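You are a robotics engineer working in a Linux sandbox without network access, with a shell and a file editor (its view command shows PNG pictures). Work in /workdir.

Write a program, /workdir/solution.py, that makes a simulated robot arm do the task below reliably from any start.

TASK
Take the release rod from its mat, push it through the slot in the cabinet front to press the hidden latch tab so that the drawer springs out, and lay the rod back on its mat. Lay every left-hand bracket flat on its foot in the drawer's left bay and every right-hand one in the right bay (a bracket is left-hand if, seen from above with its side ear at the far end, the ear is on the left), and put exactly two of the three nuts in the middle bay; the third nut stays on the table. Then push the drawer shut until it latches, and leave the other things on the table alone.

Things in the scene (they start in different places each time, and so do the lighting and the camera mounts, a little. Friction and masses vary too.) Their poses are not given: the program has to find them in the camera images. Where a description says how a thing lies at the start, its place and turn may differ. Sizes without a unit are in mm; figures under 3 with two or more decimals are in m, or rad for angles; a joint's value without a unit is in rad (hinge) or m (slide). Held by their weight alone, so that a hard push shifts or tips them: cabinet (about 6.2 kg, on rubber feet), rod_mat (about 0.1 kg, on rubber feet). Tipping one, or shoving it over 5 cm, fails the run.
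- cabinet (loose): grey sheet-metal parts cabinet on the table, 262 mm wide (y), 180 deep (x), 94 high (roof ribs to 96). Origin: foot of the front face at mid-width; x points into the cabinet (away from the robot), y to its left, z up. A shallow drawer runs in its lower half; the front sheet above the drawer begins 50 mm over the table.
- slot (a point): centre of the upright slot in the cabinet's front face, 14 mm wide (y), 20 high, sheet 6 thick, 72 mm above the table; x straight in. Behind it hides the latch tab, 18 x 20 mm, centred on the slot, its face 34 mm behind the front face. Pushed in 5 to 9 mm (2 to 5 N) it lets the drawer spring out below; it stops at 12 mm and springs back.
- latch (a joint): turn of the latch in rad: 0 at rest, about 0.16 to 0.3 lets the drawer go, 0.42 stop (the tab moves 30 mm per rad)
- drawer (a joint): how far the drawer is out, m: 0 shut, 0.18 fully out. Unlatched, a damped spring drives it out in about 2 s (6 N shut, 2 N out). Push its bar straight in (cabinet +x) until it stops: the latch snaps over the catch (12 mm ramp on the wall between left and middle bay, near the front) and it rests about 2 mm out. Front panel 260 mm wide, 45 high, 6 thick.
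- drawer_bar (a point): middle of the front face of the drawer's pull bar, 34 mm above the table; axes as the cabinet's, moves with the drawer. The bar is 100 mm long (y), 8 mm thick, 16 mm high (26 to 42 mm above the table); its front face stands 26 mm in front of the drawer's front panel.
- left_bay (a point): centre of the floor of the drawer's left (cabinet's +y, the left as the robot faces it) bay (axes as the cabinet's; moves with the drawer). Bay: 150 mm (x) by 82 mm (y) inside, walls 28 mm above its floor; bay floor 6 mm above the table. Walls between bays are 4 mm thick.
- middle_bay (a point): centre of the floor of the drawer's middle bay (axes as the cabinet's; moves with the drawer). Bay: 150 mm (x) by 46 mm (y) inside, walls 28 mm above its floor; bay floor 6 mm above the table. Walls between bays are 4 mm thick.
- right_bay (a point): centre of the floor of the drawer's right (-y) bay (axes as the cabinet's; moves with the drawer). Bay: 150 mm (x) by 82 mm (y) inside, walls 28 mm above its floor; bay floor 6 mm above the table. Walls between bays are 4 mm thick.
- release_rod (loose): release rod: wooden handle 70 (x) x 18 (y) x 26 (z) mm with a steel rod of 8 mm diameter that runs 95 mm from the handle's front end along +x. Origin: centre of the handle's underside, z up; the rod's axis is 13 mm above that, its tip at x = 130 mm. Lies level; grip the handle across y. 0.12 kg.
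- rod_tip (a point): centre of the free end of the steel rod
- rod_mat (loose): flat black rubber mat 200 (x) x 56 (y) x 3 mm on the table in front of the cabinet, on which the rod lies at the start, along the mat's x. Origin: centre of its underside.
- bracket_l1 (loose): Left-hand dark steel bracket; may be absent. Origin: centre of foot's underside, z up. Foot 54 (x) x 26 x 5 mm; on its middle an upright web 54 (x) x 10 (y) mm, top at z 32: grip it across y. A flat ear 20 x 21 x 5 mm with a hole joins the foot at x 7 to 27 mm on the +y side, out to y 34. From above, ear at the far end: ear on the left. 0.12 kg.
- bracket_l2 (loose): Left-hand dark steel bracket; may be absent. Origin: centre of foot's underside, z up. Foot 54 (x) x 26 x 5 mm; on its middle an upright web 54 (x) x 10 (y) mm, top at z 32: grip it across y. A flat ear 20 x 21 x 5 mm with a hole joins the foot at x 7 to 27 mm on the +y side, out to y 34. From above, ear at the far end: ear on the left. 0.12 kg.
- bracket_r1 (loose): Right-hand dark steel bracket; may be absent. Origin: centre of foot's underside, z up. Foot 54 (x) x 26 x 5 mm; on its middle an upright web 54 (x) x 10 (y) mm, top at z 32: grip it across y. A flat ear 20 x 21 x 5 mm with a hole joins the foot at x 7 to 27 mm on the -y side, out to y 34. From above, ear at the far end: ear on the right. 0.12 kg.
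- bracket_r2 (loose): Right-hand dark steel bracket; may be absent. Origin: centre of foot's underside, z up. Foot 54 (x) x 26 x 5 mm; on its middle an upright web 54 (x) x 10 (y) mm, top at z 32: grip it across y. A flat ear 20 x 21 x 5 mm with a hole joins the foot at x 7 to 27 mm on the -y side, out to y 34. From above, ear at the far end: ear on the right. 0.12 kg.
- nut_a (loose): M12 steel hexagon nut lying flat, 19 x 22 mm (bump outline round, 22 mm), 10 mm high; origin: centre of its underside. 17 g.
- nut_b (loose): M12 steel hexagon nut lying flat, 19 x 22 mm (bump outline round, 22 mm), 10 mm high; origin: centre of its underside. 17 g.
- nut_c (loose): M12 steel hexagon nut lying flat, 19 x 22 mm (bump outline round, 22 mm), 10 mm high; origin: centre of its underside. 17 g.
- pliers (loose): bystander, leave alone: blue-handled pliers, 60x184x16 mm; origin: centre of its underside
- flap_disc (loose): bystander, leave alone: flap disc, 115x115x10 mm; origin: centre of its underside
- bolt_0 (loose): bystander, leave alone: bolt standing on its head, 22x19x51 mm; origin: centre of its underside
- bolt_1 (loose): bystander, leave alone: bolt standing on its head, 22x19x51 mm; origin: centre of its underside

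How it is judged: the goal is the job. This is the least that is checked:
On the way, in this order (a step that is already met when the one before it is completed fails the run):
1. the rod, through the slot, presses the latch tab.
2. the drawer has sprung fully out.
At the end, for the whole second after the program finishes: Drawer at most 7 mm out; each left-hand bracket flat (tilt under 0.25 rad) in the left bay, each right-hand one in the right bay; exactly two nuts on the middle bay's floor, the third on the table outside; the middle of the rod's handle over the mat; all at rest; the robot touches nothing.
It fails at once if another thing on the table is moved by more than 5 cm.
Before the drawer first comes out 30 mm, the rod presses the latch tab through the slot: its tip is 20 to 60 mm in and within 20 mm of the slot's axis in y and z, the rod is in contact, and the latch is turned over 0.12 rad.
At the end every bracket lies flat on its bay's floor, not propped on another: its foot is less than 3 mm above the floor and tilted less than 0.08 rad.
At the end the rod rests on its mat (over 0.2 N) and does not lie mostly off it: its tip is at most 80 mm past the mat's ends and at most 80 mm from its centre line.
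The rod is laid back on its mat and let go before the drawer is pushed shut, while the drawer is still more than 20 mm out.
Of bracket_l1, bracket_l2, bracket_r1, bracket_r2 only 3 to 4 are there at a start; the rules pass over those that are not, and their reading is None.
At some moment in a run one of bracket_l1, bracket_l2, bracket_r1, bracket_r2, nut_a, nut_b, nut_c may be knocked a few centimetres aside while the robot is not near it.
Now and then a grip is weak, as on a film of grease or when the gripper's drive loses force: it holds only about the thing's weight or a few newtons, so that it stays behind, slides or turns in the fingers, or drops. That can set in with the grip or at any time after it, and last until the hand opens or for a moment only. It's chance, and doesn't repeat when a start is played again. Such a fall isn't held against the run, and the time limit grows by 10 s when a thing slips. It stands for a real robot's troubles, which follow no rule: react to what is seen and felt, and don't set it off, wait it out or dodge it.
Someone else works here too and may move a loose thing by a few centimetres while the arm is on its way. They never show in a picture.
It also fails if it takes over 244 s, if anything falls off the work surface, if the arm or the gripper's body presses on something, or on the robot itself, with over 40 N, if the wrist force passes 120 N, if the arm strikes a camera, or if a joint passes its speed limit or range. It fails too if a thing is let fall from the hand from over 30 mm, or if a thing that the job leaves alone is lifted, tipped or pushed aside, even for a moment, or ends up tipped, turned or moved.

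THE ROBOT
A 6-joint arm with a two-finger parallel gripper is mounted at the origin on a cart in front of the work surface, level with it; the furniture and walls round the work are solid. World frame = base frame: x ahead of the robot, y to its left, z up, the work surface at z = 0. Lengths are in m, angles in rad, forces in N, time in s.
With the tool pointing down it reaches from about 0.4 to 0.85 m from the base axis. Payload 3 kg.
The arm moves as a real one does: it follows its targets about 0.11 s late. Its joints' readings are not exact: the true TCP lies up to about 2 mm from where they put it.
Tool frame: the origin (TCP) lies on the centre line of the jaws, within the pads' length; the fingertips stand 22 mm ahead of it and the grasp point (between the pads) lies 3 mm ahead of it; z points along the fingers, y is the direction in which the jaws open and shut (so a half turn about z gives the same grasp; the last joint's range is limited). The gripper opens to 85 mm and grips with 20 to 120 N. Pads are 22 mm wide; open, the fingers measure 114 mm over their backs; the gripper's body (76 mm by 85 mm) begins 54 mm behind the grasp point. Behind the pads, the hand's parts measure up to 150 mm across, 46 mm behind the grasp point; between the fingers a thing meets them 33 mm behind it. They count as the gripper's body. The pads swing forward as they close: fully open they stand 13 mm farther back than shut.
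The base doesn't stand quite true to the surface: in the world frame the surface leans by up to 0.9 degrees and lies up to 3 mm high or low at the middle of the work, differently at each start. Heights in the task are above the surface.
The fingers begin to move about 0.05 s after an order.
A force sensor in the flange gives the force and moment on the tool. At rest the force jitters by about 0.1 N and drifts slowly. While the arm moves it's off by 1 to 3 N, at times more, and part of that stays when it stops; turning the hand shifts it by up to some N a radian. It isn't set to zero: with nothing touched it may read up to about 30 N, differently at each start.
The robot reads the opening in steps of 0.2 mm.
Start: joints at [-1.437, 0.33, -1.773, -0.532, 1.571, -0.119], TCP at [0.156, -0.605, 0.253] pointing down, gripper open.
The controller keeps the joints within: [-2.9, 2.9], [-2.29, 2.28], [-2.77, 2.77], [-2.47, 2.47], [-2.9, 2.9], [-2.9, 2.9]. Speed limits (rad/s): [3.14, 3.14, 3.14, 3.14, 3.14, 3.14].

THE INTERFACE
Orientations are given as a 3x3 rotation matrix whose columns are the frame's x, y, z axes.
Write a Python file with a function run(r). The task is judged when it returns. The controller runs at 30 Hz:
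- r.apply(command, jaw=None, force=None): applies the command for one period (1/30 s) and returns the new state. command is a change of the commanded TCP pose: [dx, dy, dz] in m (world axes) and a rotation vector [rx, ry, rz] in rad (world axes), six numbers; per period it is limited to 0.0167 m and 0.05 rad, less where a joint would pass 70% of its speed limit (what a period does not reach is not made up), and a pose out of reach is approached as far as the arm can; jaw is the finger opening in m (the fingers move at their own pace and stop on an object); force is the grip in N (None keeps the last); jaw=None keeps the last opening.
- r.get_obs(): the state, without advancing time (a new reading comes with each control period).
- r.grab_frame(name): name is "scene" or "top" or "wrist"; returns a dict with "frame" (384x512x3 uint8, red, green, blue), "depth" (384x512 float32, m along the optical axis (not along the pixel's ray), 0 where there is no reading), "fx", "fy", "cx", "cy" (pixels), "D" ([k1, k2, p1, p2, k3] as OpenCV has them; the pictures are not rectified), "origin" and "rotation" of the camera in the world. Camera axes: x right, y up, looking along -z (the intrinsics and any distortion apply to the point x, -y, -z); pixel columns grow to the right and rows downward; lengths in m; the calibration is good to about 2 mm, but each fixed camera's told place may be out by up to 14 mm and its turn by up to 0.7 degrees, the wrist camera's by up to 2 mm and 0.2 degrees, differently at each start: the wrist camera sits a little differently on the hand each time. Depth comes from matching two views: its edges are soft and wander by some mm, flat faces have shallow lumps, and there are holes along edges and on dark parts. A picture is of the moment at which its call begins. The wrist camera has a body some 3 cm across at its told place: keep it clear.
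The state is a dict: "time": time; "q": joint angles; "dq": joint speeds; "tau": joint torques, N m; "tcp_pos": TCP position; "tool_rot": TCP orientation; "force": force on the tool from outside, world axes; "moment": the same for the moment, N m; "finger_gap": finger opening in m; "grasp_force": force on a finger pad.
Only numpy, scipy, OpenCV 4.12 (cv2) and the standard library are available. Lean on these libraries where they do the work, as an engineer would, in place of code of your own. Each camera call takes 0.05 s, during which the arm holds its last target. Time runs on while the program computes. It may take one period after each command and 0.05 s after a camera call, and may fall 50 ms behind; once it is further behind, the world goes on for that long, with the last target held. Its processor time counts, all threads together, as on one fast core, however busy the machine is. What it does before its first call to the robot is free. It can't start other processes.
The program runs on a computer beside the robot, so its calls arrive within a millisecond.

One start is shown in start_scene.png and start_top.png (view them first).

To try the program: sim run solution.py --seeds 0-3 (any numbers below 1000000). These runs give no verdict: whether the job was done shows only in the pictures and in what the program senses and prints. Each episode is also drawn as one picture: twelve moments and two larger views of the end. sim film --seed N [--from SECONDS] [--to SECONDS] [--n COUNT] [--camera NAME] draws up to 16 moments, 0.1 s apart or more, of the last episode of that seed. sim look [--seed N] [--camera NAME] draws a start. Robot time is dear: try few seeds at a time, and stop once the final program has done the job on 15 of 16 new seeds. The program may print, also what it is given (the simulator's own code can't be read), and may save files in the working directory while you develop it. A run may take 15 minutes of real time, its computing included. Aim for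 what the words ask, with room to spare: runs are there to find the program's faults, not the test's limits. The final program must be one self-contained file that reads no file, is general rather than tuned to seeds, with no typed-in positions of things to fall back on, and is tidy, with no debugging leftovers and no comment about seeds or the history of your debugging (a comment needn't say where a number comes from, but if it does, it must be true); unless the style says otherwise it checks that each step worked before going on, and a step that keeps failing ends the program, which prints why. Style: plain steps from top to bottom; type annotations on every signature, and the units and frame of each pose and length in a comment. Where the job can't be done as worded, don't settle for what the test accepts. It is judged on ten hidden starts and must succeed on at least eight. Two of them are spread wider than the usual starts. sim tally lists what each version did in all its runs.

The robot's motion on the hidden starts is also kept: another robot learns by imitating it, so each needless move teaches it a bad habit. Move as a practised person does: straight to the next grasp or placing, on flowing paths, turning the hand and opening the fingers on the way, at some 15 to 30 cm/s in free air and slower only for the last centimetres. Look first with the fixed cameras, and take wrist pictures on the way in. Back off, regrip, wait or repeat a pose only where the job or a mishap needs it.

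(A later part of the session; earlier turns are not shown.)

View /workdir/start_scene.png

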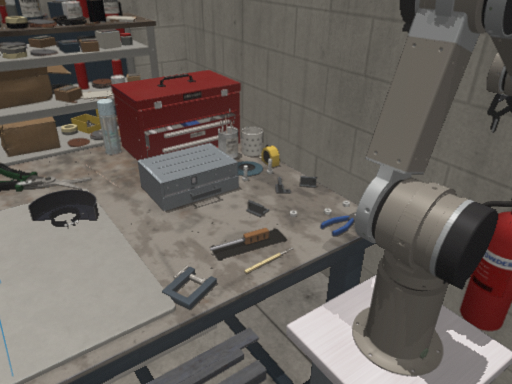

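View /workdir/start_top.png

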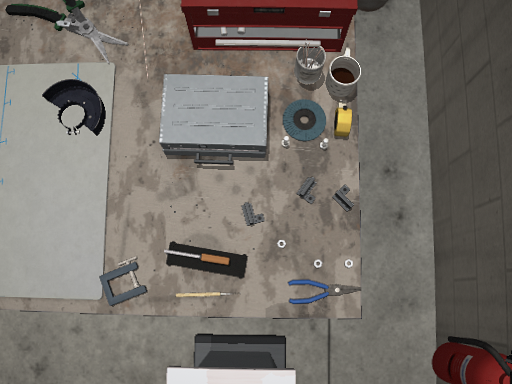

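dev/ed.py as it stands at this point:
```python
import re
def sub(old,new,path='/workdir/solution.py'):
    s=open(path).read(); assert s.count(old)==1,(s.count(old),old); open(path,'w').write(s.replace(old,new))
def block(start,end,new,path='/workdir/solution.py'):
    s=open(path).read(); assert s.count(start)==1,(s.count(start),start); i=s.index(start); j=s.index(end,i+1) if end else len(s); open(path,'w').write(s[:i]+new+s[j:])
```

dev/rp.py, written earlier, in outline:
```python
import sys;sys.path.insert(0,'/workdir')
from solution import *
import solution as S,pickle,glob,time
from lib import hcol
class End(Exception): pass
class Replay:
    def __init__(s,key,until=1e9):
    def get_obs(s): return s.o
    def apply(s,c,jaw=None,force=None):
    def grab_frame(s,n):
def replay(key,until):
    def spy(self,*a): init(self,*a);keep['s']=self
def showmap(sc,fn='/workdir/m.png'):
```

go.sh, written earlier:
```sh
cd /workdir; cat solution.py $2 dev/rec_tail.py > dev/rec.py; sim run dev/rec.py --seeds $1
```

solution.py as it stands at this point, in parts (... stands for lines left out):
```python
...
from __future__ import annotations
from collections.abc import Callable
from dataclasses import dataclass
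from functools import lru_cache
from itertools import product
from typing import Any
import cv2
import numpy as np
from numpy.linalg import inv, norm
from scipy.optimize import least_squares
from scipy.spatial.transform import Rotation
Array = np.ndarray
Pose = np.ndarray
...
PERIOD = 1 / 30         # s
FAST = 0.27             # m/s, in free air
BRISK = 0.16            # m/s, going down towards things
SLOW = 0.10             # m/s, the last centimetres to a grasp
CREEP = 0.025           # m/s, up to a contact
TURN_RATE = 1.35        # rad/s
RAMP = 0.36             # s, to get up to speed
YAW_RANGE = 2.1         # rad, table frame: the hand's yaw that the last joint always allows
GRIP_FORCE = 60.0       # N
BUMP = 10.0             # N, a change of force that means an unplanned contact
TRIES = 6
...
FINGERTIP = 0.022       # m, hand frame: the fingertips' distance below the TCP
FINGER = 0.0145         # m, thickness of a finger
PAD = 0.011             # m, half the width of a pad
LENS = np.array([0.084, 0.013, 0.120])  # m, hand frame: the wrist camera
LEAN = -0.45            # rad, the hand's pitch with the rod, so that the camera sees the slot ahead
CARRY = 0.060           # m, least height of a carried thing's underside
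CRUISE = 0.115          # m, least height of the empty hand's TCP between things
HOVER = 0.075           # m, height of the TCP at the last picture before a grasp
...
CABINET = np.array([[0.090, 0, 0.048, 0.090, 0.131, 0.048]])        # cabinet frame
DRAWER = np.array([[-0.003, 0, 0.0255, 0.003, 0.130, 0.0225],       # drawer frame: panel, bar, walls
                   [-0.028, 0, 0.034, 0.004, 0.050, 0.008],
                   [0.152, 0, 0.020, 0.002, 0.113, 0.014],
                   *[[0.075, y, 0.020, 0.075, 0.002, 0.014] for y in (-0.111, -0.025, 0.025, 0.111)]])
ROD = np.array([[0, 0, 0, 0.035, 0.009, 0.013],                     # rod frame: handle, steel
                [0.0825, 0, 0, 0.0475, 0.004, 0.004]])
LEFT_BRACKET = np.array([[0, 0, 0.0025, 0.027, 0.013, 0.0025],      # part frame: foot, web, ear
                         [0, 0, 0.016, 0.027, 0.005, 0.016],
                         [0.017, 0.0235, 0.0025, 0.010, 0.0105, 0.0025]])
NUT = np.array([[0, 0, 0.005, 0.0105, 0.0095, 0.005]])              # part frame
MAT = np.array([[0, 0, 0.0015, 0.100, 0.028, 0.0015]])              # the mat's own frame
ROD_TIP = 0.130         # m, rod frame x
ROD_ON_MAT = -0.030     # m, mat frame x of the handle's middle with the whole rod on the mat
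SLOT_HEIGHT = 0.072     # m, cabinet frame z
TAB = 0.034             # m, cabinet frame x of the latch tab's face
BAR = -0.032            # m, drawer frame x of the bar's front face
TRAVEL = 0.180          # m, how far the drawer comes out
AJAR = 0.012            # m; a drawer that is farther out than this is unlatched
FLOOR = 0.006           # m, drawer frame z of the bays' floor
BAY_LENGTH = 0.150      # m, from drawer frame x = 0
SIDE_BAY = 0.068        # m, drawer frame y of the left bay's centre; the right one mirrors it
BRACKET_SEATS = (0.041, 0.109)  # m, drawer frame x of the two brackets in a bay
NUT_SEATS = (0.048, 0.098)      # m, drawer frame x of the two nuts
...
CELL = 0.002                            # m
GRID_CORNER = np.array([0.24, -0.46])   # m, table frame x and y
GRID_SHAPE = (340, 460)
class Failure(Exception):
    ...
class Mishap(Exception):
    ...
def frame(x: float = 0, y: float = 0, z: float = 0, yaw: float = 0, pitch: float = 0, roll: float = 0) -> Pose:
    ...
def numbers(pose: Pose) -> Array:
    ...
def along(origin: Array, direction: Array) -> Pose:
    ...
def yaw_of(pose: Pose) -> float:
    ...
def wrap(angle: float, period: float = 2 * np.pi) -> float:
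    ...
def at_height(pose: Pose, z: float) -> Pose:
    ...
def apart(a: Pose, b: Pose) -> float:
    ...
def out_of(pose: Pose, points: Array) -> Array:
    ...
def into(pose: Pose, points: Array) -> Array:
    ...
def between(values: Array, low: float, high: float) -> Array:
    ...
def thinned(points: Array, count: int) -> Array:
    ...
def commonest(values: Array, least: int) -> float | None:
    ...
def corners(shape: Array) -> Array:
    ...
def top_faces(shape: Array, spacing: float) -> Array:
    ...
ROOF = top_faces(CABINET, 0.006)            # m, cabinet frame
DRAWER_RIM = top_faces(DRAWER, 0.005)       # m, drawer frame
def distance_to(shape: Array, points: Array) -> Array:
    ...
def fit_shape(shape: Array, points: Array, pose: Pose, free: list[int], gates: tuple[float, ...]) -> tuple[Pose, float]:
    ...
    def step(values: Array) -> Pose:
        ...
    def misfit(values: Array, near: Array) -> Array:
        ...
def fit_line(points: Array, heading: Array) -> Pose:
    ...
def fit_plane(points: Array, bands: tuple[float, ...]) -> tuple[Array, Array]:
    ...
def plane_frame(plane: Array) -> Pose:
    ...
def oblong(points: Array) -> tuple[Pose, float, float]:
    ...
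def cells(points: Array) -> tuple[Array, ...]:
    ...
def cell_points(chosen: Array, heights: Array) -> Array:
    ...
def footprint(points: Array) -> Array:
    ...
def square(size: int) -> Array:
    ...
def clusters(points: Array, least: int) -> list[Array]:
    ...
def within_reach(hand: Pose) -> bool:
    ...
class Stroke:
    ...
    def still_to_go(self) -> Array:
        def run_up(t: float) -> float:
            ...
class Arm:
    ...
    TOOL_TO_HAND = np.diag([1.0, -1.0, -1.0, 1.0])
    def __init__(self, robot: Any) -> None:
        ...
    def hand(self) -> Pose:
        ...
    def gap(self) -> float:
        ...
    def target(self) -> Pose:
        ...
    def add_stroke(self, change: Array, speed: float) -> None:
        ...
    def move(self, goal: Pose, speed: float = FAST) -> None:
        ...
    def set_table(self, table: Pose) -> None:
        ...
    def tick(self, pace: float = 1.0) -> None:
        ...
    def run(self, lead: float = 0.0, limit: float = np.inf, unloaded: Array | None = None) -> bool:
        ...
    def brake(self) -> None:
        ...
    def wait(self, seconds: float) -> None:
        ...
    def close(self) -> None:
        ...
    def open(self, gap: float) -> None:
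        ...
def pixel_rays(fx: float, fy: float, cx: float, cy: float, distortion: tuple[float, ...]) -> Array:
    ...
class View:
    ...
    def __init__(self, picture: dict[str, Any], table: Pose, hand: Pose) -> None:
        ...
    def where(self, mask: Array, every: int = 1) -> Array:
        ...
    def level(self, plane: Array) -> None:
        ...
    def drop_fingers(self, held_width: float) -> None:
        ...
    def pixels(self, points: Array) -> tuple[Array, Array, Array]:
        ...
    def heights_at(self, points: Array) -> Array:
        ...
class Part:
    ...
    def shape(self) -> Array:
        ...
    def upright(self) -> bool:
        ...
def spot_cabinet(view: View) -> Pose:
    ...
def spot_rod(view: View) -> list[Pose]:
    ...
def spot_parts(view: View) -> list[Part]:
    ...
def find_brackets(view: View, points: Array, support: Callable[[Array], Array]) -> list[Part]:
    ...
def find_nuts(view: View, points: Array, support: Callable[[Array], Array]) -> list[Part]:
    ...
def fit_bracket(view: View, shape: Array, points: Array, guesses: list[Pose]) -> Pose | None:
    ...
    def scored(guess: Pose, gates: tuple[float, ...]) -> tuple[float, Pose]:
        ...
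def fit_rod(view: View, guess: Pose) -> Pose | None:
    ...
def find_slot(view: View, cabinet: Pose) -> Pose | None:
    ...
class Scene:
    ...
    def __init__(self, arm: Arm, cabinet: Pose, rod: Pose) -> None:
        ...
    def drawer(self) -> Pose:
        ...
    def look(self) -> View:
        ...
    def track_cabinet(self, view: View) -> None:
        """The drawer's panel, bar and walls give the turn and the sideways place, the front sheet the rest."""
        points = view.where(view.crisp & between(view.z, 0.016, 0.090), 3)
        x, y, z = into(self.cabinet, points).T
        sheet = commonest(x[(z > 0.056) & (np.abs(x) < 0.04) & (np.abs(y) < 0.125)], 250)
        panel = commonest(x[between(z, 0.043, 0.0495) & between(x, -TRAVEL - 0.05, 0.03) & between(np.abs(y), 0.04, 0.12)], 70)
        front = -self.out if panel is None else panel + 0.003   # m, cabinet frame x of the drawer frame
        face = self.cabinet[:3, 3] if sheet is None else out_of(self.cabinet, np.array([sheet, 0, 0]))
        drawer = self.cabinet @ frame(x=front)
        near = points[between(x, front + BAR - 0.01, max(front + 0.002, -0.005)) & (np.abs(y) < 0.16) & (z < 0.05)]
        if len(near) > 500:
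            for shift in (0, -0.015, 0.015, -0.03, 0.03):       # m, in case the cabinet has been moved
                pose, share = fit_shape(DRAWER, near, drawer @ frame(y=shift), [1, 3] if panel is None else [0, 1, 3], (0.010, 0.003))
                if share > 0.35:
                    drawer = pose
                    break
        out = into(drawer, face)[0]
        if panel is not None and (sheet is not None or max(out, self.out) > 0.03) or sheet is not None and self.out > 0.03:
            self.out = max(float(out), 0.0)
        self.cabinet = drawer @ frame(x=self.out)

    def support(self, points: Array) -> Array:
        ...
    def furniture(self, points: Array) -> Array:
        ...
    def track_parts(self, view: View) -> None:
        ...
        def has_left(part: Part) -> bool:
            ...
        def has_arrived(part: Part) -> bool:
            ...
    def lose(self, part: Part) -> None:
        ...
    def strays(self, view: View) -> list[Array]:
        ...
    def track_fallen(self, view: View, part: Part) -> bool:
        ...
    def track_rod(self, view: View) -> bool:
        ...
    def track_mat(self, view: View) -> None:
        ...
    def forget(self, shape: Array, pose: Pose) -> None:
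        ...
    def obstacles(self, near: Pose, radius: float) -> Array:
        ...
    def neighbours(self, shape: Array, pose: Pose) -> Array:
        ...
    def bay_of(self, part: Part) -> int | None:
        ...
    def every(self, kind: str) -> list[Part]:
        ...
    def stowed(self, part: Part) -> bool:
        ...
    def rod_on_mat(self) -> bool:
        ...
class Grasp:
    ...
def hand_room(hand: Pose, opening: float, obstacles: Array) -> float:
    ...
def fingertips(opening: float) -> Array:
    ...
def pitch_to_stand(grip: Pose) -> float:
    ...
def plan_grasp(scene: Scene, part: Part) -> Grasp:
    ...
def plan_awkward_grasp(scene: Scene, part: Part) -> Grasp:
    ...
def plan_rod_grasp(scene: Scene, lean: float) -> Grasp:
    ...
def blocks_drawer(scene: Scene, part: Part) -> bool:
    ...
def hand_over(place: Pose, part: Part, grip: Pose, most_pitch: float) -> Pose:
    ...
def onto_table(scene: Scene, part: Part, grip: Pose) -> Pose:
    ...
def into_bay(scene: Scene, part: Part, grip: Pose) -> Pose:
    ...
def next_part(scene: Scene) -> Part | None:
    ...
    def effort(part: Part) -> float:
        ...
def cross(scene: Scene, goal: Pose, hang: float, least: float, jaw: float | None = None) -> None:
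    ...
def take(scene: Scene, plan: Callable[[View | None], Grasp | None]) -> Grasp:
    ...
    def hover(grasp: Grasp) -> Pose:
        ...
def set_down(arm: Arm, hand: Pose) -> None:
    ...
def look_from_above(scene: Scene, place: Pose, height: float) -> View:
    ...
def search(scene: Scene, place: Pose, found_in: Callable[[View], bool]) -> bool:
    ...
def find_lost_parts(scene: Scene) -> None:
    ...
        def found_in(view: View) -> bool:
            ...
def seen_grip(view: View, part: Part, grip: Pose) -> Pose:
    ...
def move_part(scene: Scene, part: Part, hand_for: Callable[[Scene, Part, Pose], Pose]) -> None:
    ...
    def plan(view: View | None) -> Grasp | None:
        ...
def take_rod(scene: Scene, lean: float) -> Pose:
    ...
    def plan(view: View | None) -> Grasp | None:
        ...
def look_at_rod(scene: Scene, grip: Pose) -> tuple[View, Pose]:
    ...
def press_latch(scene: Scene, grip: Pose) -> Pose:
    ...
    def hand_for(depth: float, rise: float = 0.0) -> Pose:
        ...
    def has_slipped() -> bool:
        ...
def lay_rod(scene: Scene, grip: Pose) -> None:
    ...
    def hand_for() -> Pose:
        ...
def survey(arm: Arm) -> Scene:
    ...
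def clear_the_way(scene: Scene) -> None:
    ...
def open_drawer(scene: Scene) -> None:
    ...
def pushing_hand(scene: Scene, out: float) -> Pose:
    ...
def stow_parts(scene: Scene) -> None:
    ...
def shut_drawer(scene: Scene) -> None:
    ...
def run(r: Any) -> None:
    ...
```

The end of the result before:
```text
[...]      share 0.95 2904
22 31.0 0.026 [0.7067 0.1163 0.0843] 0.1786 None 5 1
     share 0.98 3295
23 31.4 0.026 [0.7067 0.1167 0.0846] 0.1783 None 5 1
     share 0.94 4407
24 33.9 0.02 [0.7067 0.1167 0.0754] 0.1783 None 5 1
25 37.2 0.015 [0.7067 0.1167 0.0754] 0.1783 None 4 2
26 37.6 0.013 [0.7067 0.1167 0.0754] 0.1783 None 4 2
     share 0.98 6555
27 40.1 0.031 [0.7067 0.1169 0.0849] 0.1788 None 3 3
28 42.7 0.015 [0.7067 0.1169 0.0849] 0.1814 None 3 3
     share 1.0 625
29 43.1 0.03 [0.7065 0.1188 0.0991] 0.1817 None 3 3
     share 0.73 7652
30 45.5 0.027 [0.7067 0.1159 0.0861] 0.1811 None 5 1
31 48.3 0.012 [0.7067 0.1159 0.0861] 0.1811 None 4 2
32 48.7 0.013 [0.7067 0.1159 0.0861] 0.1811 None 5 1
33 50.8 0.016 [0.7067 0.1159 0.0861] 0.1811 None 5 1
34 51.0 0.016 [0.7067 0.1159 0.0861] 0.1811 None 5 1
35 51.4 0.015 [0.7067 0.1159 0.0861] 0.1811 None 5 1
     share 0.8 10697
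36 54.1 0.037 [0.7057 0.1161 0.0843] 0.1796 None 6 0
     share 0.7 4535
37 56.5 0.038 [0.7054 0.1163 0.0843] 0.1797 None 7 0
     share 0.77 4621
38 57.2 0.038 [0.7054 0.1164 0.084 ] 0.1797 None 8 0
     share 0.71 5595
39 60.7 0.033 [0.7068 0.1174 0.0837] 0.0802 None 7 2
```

```bash
cd /workdir/dev; cat > e5.py <<'E'
from ed import *
sub("""        near = points[between(x, front + BAR - 0.01, max(front + 0.002, -0.005)) & (np.abs(y) < 0.16) & (z < 0.05)]
        if len(near) > 500:
""","""        near = between(x, front + BAR - 0.01, max(front + 0.002, -0.005)) & (np.abs(y) < 0.14) & (z < 0.05)
        if near.sum() > 1000 and np.ptp(np.percentile(y[near], [2, 98])) > 0.12:
""")
sub("fit_shape(DRAWER, near, drawer","fit_shape(DRAWER, points[near], drawer")
E
python3 e5.py; bash go.sh 0-1
```

```text
seed 0: ran (59.33 s, 0.26 s of it while the program computed)
  peaks (forces smoothed over 0.04 s; joint_speed as a share of its limit): {'wrist_N': 56.02, 'joint_speed': 0.54}; upsets: ['bracket_r1 knocked at 43.0 s']
  printed:
    [2.3] survey [('b', -1, True, 0.436, -0.245), ('n', 0, True, 0.418, -0.154), ('n', 0, True, 0.537, -0.205), ('n', 0, True, 0.423, -0.074), ('b', -1, True, 0.628, -0.275), ('b', 1, True, 0.531, -0.083)] [ 0.7115  0.0655  0.     -0.1098  0.      0.    ]
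    [4.9] grip [ 0.0006  0.     -0.0344 -0.      0.0036  0.    ]
    [6.0] moved a bracket out of the drawer's way
    [10.6] rod grip [-0.0176 -0.0009 -0.0099 -0.0066  0.4553 -0.0087]
    [10.6] slot 0.027500000000000135 [ 0.7115  0.0655  0.     -0.1015  0.      0.    ] 0.0019133171881430266
    [11.3] rod grip [-0.0177 -0.0005 -0.01   -0.016   0.457  -0.0076]
    [13.6] rod grip [-0.0182 -0.0014 -0.0102  0.0003  0.456   0.0053]
    [15.1] rod grip [-0.0178 -0.0004 -0.0097 -0.0083  0.4488 -0.0031]
    [16.2] the drawer is open and the rod is back on its mat
    [20.9] set down a nut 0 [ 0.0481 -0.0007  0.006   0.5234] 0.17873573326632364
    [26.6] set down a nut 0 [ 0.098  -0.0003  0.006  -0.5237] 0.18066490127403867
    [30.7] grip [-0.0005  0.     -0.0339  0.      0.011  -0.    ]
    [31.8] set down a bracket 1 [ 0.0416  0.0618  0.006  -0.0004] 0.18235124744476494
    [35.7] stowing a bracket: it slipped out of the fingers
    [39.0] grip [-0.0004  0.     -0.0348  3.1416 -0.0074  0.    ]
    [40.0] set down a bracket -1 [ 0.0411 -0.0743  0.006   3.1411] 0.1816922284819693
    [44.4] grip [ 0.0002  0.     -0.0339 -0.      0.01   -0.    ]
    [45.5] set down a bracket -1 [ 0.1095 -0.0628  0.006  -0.0003] 0.1816922284819693
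    [46.8] check [('n', 0, True, 0.036, -0.287, 0.0, 0.122), ('n', 0, True, 0.049, -0.002, 0.006, 0.55), ('n', 0, True, 0.099, -0.002, 0.006, 0.53), ('b', 1, True, 0.042, 0.06, 0.006, -0.006), ('b', -1, True, 0.029, -0.069, 0.006, -3.094), ('b', -1, True, 0.11, -0.062, 0.006, -0.002)] 0
    [48.9] grip [ 0.0004  0.     -0.0346 -3.1416 -0.0008  0.    ]
    [50.0] set down a bracket -1 [ 0.0426 -0.0743  0.006  -3.1415] 0.18179726209450897
    [51.1] check [('n', 0, True, 0.036, -0.287, 0.0, 0.121), ('n', 0, True, 0.049, -0.003, 0.006, 0.435), ('n', 0, True, 0.098, -0.002, 0.006, 0.485), ('b', 1, True, 0.042, 0.06, 0.006, -0.006), ('b', -1, True, 0.109, -0.063, 0.006, -0.001), ('b', -1, True, 0.041, -0.074, 0.006, 3.137)] 0
    [53.8] out 0.07519567499799396
    [53.8] the drawer hasn't latched; pushing again
    [57.9] out 0.0030933790648215442
    [57.9] done
    record 99519
seed 1: ran (54.23 s, 0.27 s of it while the program computed)
  peaks (forces smoothed over 0.04 s; joint_speed as a share of its limit): {'wrist_N': 37.01, 'joint_speed': 0.55}; upsets: ['nut_a knocked at 35.9 s']
  printed:
    [2.6] survey [('b', -1, True, 0.506, -0.276), ('n', 0, True, 0.413, -0.28), ('n', 0, True, 0.435, -0.112), ('n', 0, True, 0.455, -0.199), ('b', 1, True, 0.523, -0.033), ('b', 1, True, 0.624, -0.116)] [0.704  0.1164 0.     0.0939 0.     0.    ]
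    [5.3] grip [ 0.0007  0.     -0.035   3.1416  0.0023  0.    ]
    [6.4] moved a bracket out of the drawer's way
    [11.3] rod grip [-0.0181  0.0017 -0.0111 -0.0127  0.4483 -0.0106]
    [11.3] slot 0.025000000000000126 [0.7063 0.1166 0.     0.0834 0.     0.    ] 0.0014504013534131222
    [11.9] rod grip [-0.0181  0.0009 -0.011  -0.0046  0.4523 -0.0002]
    [14.2] rod grip [-0.0182  0.002  -0.0112 -0.0158  0.451  -0.0047]
    [15.5] rod grip [-0.0179  0.0007 -0.0106  0.003   0.448   0.0072]
    [16.7] the drawer is open and the rod is back on its mat
    [21.5] set down a nut 0 [ 0.0481 -0.0004  0.006   0.524 ] 0.18117961513067737
    [27.5] set down a nut 0 [ 0.0981 -0.0002  0.006  -0.5233] 0.17958029994652613
    [32.1] grip [ 0.0003  0.     -0.0353  3.1416  0.0011  0.    ]
    [33.1] set down a bracket 1 [ 0.0408  0.0735  0.006  -3.1413] 0.1784732376978564
    [37.6] grip [-0.0007  0.     -0.0348 -0.      0.0002 -0.    ]
    [38.6] set down a bracket 1 [0.1093 0.0617 0.006  0.0016] 0.17622540073165027
    [43.8] grip [-0.0012  0.     -0.0355 -3.1416 -0.0031  0.    ]
    [44.8] set down a bracket -1 [ 0.041  -0.0746  0.006   3.1413] 0.17754364725856764
    [45.9] check [('n', 0, True, 0.047, -0.002, 0.006, 0.417), ('n', 0, True, 0.097, -0.002, 0.006, 0.413), ('b', 1, True, 0.041, 0.073, 0.006, 3.133), ('b', 1, True, 0.112, 0.061, 0.006, -0.014), ('b', -1, True, 0.042, -0.073, 0.006, 3.136)] 0
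    [48.6] out 0.07255162833615614
    [48.6] the drawer hasn't latched; pushing again
    [52.8] out 0.00029206999701336667
    [52.8] done
    record 64015
seed 0 drawn, picture: /workdir/pics/film_9_0.png
seed 1 drawn, picture: /workdir/pics/film_9_1.png
2 run
```

View /workdir/pics/film_9_0.png

```bash
cd /workdir/dev; python3 trk.py 99519 0 30; cp ../m.png ../m2.png; python3 trk.py 99519 29 59; python3 -c "
from rp import *
for key,spans in (('99519',((52,53.6),(56.3,57.5))),('64015',((47.3,48.2),(51.2,52.3)))):
  log,fr=pickle.load(open(f'/workdir/data/r_{key}.pkl','rb'))
  for c,j,o in log:
    t=o['time']
    if any(a<t<b for a,b in spans): print(round(t,2),o['tcp_pos'],o['force'].round(1))
"
```

View /workdir/m.png

View /workdir/m2.png

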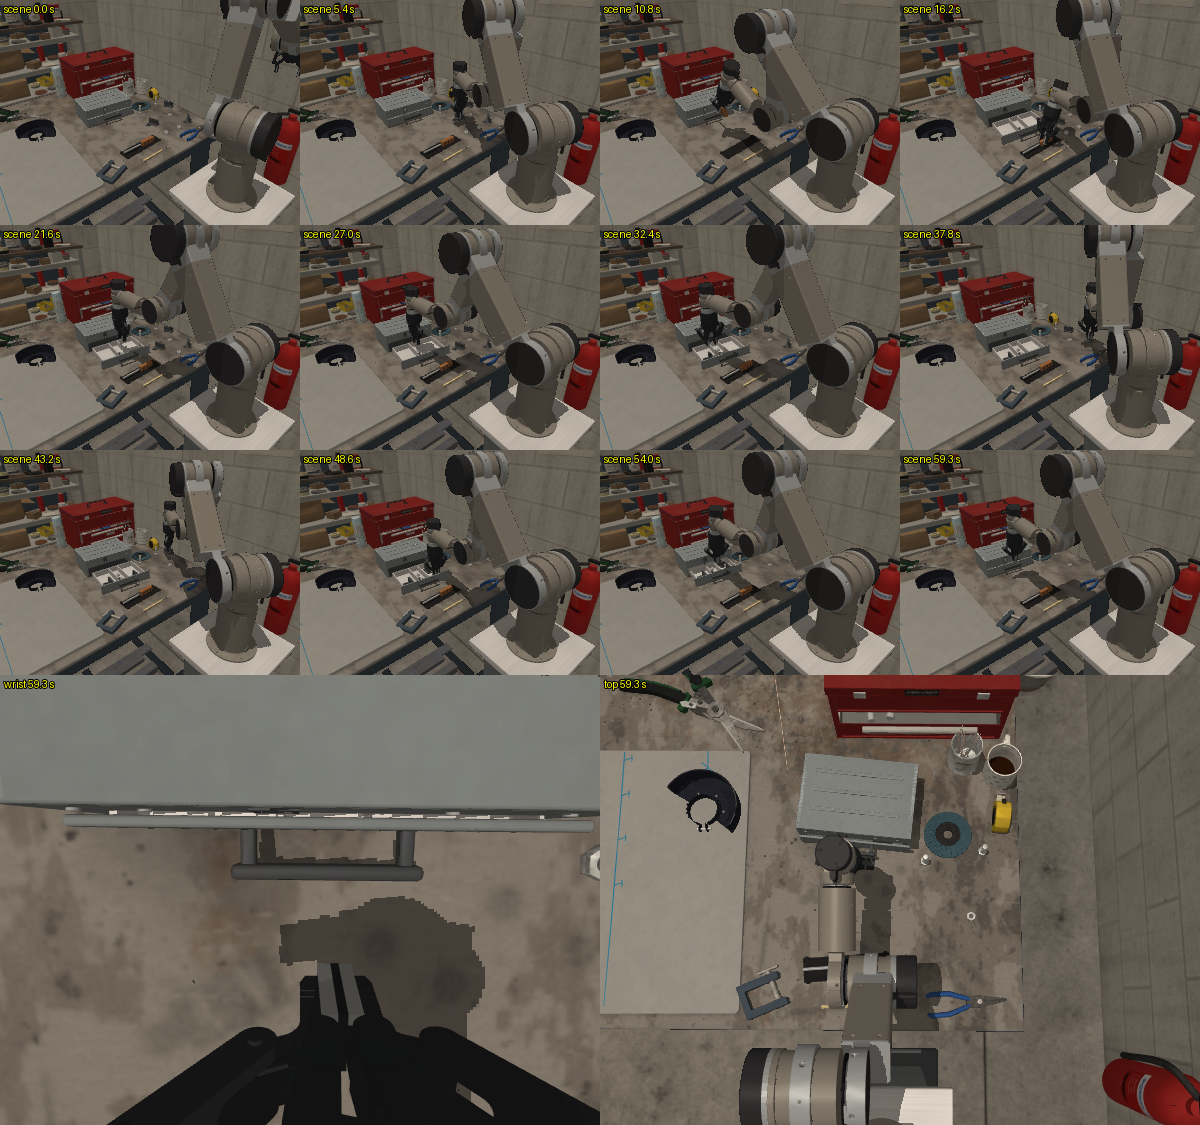

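```text
qmin [-1.437   0.0453 -2.6223 -2.1496  1.503  -2.2076] qmax [ 0.1142  0.954  -1.6771 -0.5317  2.0369  0.2173] dq 1.7031311536665505
qmin [-1.437   0.0453 -2.6223 -2.1496  1.503  -2.2076] qmax [ 0.1142  0.954  -1.6771 -0.5317  2.0369  0.2173] dq 1.7031311536665505
52.01 [0.4986 0.0879 0.0558] [-11.3  -0.8  -8.9]
52.04 [0.5029 0.0878 0.0556] [-12.2  -1.3  -9.4]
52.08 [0.5073 0.0879 0.0555] [-12.7  -2.2 -11.4]
52.11 [0.5117 0.088  0.0555] [-12.7  -2.3 -13.2]
52.14 [0.5162 0.0881 0.0556] [-12.3  -1.7 -14.4]
52.17 [0.5208 0.0878 0.0556] [-11.8  -1.9 -15.7]
52.21 [0.5254 0.0874 0.0556] [-12.9  -2.4 -15. ]
52.24 [0.53   0.087  0.0556] [-13.4  -2.4 -15. ]
52.27 [0.5346 0.0866 0.0556] [-13.6  -2.7 -14.8]
52.31 [0.5393 0.0861 0.0556] [-13.4  -3.3 -14.6]
52.34 [0.5439 0.0857 0.0556] [-13.6  -2.1 -14.2]
52.38 [0.5485 0.0852 0.0556] [-13.2  -2.9 -14.7]
52.41 [0.5532 0.0848 0.0556] [-13.2  -2.4 -13.5]
52.44 [0.5578 0.0843 0.0556] [-13.4  -2.4 -12.5]
52.48 [0.5625 0.0838 0.0556] [-13.3  -2.  -13.4]
52.51 [0.5671 0.0834 0.0556] [-13.7  -1.7 -14. ]
52.54 [0.5718 0.0829 0.0556] [-13.   -1.  -13.2]
52.58 [0.5764 0.0825 0.0555] [-13.8  -1.3 -13.6]
52.61 [0.5811 0.082  0.0555] [-13.3  -0.2 -13.1]
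52.64 [0.5857 0.0816 0.0555] [-13.5  -0.  -13.3]
52.67 [0.5903 0.0811 0.0555] [-13.1   0.6 -14.2]
52.71 [0.595  0.0807 0.0555] [-13.1   1.3 -13.4]
52.74 [0.5996 0.0802 0.0555] [-13.5   1.8 -13.2]
52.77 [0.6043 0.0798 0.0555] [-13.2   2.4 -14. ]
52.81 [0.6089 0.0793 0.0555] [-14.    1.5 -13. ]
52.84 [0.6136 0.0789 0.0555] [-13.3   2.  -12.7]
52.88 [0.6182 0.0784 0.0555] [-14.    3.  -12.3]
52.91 [0.6229 0.078  0.0555] [-14.4   1.2 -12.6]
52.94 [0.6275 0.0775 0.0555] [-14.4   2.  -12.6]
52.98 [0.6322 0.0771 0.0555] [-14.9   1.6 -11.8]
53.01 [0.6368 0.0766 0.0555] [-14.7   2.9 -12.4]
53.04 [0.6412 0.0762 0.0555] [-14.1   2.6 -13.1]
53.08 [0.6453 0.0758 0.0555] [-13.9   3.3 -12.6]
53.11 [0.6486 0.0755 0.0553] [-23.6   3.5  -6.7]
53.14 [0.6514 0.0752 0.0553] [-19.5   3.   -6.6]
53.17 [0.6521 0.0752 0.0555] [ -9.1   1.7 -13.6]
53.21 [0.6521 0.0752 0.0555] [-11.2   1.4 -13.2]
53.24 [0.6517 0.0752 0.0552] [-8.4  2.7 -9.9]
53.27 [0.6511 0.0753 0.055 ] [-8.6  4.  -9.8]
53.31 [0.6502 0.0753 0.0552] [ -7.2   5.2 -15. ]
53.34 [0.6488 0.0754 0.0561] [ -7.9   5.3 -19.3]
53.38 [0.6474 0.0754 0.0582] [ -8.1   5.3 -20.2]
53.41 [0.6459 0.0754 0.0617] [ -8.4   4.9 -18.9]
53.44 [0.6448 0.0754 0.0668] [ -4.2   3.9 -14. ]
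53.48 [0.6432 0.0754 0.0724] [ -4.9   3.6 -12.9]
53.51 [0.6408 0.0754 0.0777] [ -4.    3.4 -15.3]
53.54 [0.6382 0.0754 0.0832] [ -3.3   3.1 -16. ]
53.58 [0.6355 0.0753 0.0888] [ -4.6   4.1 -15.1]
56.31 [0.5997 0.08   0.0562] [-13.5   4.  -12.3]
56.34 [0.6044 0.0796 0.0561] [-13.7   4.4 -11.1]
56.38 [0.6091 0.0792 0.0561] [-13.2   2.9  -9.3]
56.41 [0.6137 0.0787 0.0561] [-13.8   3.2  -9.8]
56.44 [0.6184 0.0783 0.0561] [-14.9   2.6 -10. ]
56.48 [0.623  0.0779 0.0561] [-14.4   2.6  -9.1]
56.51 [0.6277 0.0774 0.0561] [-14.    2.3  -9.3]
56.54 [0.6324 0.077  0.0561] [-13.9   2.5  -9.9]
56.58 [0.637  0.0766 0.0561] [-13.1   2.1  -9.7]
56.61 [0.6413 0.0762 0.0561] [-13.2   2.7 -10. ]
56.64 [0.6453 0.0758 0.0561] [-12.3   3.8 -10.1]
56.67 [0.6486 0.0755 0.056 ] [-22.6   3.2  -4.3]
56.71 [0.6514 0.0752 0.0559] [-23.4   2.   -2. ]
56.74 [0.6537 0.075  0.056 ] [-21.9   1.5  -3.5]
56.77 [0.6555 0.0749 0.056 ] [-14.6   1.3  -7.3]
56.81 [0.6569 0.0747 0.056 ] [-22.3   1.9  -4.3]
56.84 [0.6581 0.0746 0.056 ] [-16.8   1.4  -6.9]
56.88 [0.6592 0.0745 0.0561] [-14.7   2.4  -8.7]
56.91 [0.6601 0.0744 0.0561] [-14.9   2.4  -8.4]
56.94 [0.661  0.0743 0.0561] [-14.9   2.6  -9. ]
56.98 [0.6619 0.0742 0.0561] [-14.2   2.5  -9.2]
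57.01 [0.6628 0.0742 0.0561] [-13.2   2.6 -10.2]
57.04 [0.6637 0.0741 0.0561] [-13.    3.  -10.5]
57.08 [0.6645 0.074  0.0561] [-10.3   3.  -11.9]
57.11 [0.6654 0.0739 0.0561] [-13.2   2.4 -11.2]
57.14 [0.6662 0.0738 0.0561] [-12.3   2.6 -10.2]
57.17 [0.667  0.0738 0.056 ] [-23.3   2.5  -5.7]
57.21 [0.6674 0.0738 0.0558] [-40.9   1.5   7.2]
57.24 [0.6678 0.0738 0.0557] [-54.6   1.2  16.2]
57.27 [0.6678 0.0738 0.0556] [-53.5   1.2  16.2]
57.31 [0.6678 0.0738 0.0556] [-53.5   0.9  15.8]
57.34 [0.6678 0.0738 0.0556] [-51.9   0.9  16.3]
57.38 [0.6675 0.0738 0.0556] [-40.3   1.6  12.4]
57.41 [0.667  0.0738 0.056 ] [-21.1   2.8  -6.5]
57.44 [0.6663 0.0738 0.0569] [ -6.3   4.2 -18.1]
57.48 [0.6653 0.0738 0.0588] [ -7.4   4.9 -19.8]
47.31 [0.5649 0.1049 0.0529] [-6.6  0.1  3.8]
47.34 [0.5696 0.1054 0.0529] [-6.4 -0.5  4.8]
47.38 [0.5742 0.1058 0.0528] [-6.7 -0.8  4.7]
47.41 [0.5789 0.1062 0.0528] [-6.  -0.7  5. ]
47.44 [0.5835 0.1066 0.0527] [-7.  -0.3  4.9]
47.48 [0.5882 0.107  0.0526] [-6.7 -0.   4.8]
47.51 [0.5928 0.1075 0.0526] [-6.1  0.5  5.2]
47.54 [0.5975 0.1079 0.0525] [-6.1  0.4  5.1]
47.58 [0.6021 0.1083 0.0525] [-7.2 -0.4  4.4]
47.61 [0.6068 0.1087 0.0524] [-7.4 -0.1  4.7]
47.64 [0.6114 0.1092 0.0524] [-7.8  0.   4.9]
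47.67 [0.6161 0.1096 0.0523] [-8.   0.2  5.2]
47.71 [0.6208 0.11   0.0522] [-8.1  1.3  4.7]
47.74 [0.6254 0.1104 0.0522] [-8.5  1.8  5.6]
47.77 [0.63   0.1109 0.0521] [-8.3  2.6  6.1]
47.81 [0.6345 0.1113 0.0521] [-7.5  0.9  5.8]
47.84 [0.6387 0.1117 0.052 ] [-6.7  0.9  5.3]
47.88 [0.6424 0.112  0.052 ] [-8.   1.9  5.6]
47.91 [0.6454 0.1123 0.0518] [-16.7   0.5  11.4]
47.94 [0.6478 0.1125 0.0518] [-12.4   0.1   9.8]
47.98 [0.6484 0.1126 0.052 ] [-3.7  0.8  1.6]
48.01 [0.6484 0.1126 0.052 ] [-4.6  0.6  2.6]
48.04 [0.6484 0.1126 0.052 ] [-2.2  0.9  3.2]
48.08 [0.6479 0.1125 0.0517] [-2.1 -1.3  2.9]
48.11 [0.647  0.1125 0.0517] [-1.2 -1.6 -0.6]
48.14 [0.6457 0.1124 0.0525] [-1.1 -1.4 -7.4]
48.17 [0.6442 0.1123 0.0544] [-0.7 -0.6 -8.2]
51.21 [0.6051 0.1037 0.0522] [-8.1  6.  -1.1]
51.24 [0.6098 0.1041 0.0521] [-8.3  5.6 -1.7]
51.27 [0.6145 0.1045 0.0521] [-8.6  6.9 -1.1]
51.31 [0.6191 0.105  0.052 ] [-8.4  6.6 -0.5]
51.34 [0.6238 0.1054 0.052 ] [-8.1  6.   0.4]
51.38 [0.6284 0.1058 0.0519] [-7.7  6.4  0.1]
51.41 [0.633  0.1062 0.0518] [-6.9  6.6  0.5]
51.44 [0.6372 0.1066 0.0518] [-7.8  6.4  0.6]
51.48 [0.6411 0.1069 0.0518] [-6.8  6.7  0.4]
51.51 [0.6442 0.1072 0.0516] [-15.1   5.5   4.3]
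51.54 [0.6467 0.1075 0.0515] [-16.    5.3   6.7]
51.58 [0.6488 0.1077 0.0515] [-15.8   5.6   5.9]
51.61 [0.6504 0.1078 0.0515] [-15.    6.3   5.1]
51.64 [0.6517 0.1079 0.0515] [-14.9   5.8   5. ]
51.67 [0.6528 0.108  0.0515] [-13.4   6.1   3.7]
51.71 [0.6538 0.1081 0.0515] [-11.5   6.7   3. ]
51.74 [0.6548 0.1082 0.0516] [-8.   6.7  0.5]
51.77 [0.6557 0.1083 0.0515] [-9.4  7.7  1.6]
51.81 [0.6565 0.1083 0.0515] [-8.7  7.1  0.9]
51.84 [0.6574 0.1084 0.0515] [-8.4  6.3  1.8]
51.88 [0.6582 0.1085 0.0515] [-7.9  7.   1.2]
51.91 [0.6591 0.1085 0.0515] [-6.1  4.7 -0.7]
51.94 [0.66   0.1086 0.0515] [-7.2  5.9 -0.9]
51.98 [0.6608 0.1086 0.0515] [-5.2  4.2 -1.3]
52.01 [0.6617 0.1086 0.0515] [-4.3  3.1 -1.8]
52.04 [0.6625 0.1087 0.0514] [-6.   4.2 -1. ]
52.08 [0.6633 0.1087 0.0514] [-10.1   4.4   0.1]
52.11 [0.6638 0.1088 0.0512] [-28.7   4.3  12.7]
52.14 [0.6643 0.1088 0.051 ] [-39.2   3.6  21.2]
52.17 [0.6643 0.1088 0.0511] [-26.8   2.   15.9]
52.21 [0.6644 0.1088 0.0511] [-25.4   1.8  15. ]
52.24 [0.6644 0.1088 0.0511] [-25.4   1.7  15. ]
52.27 [0.6643 0.1088 0.0511] [-21.3   2.1  14.9]
```

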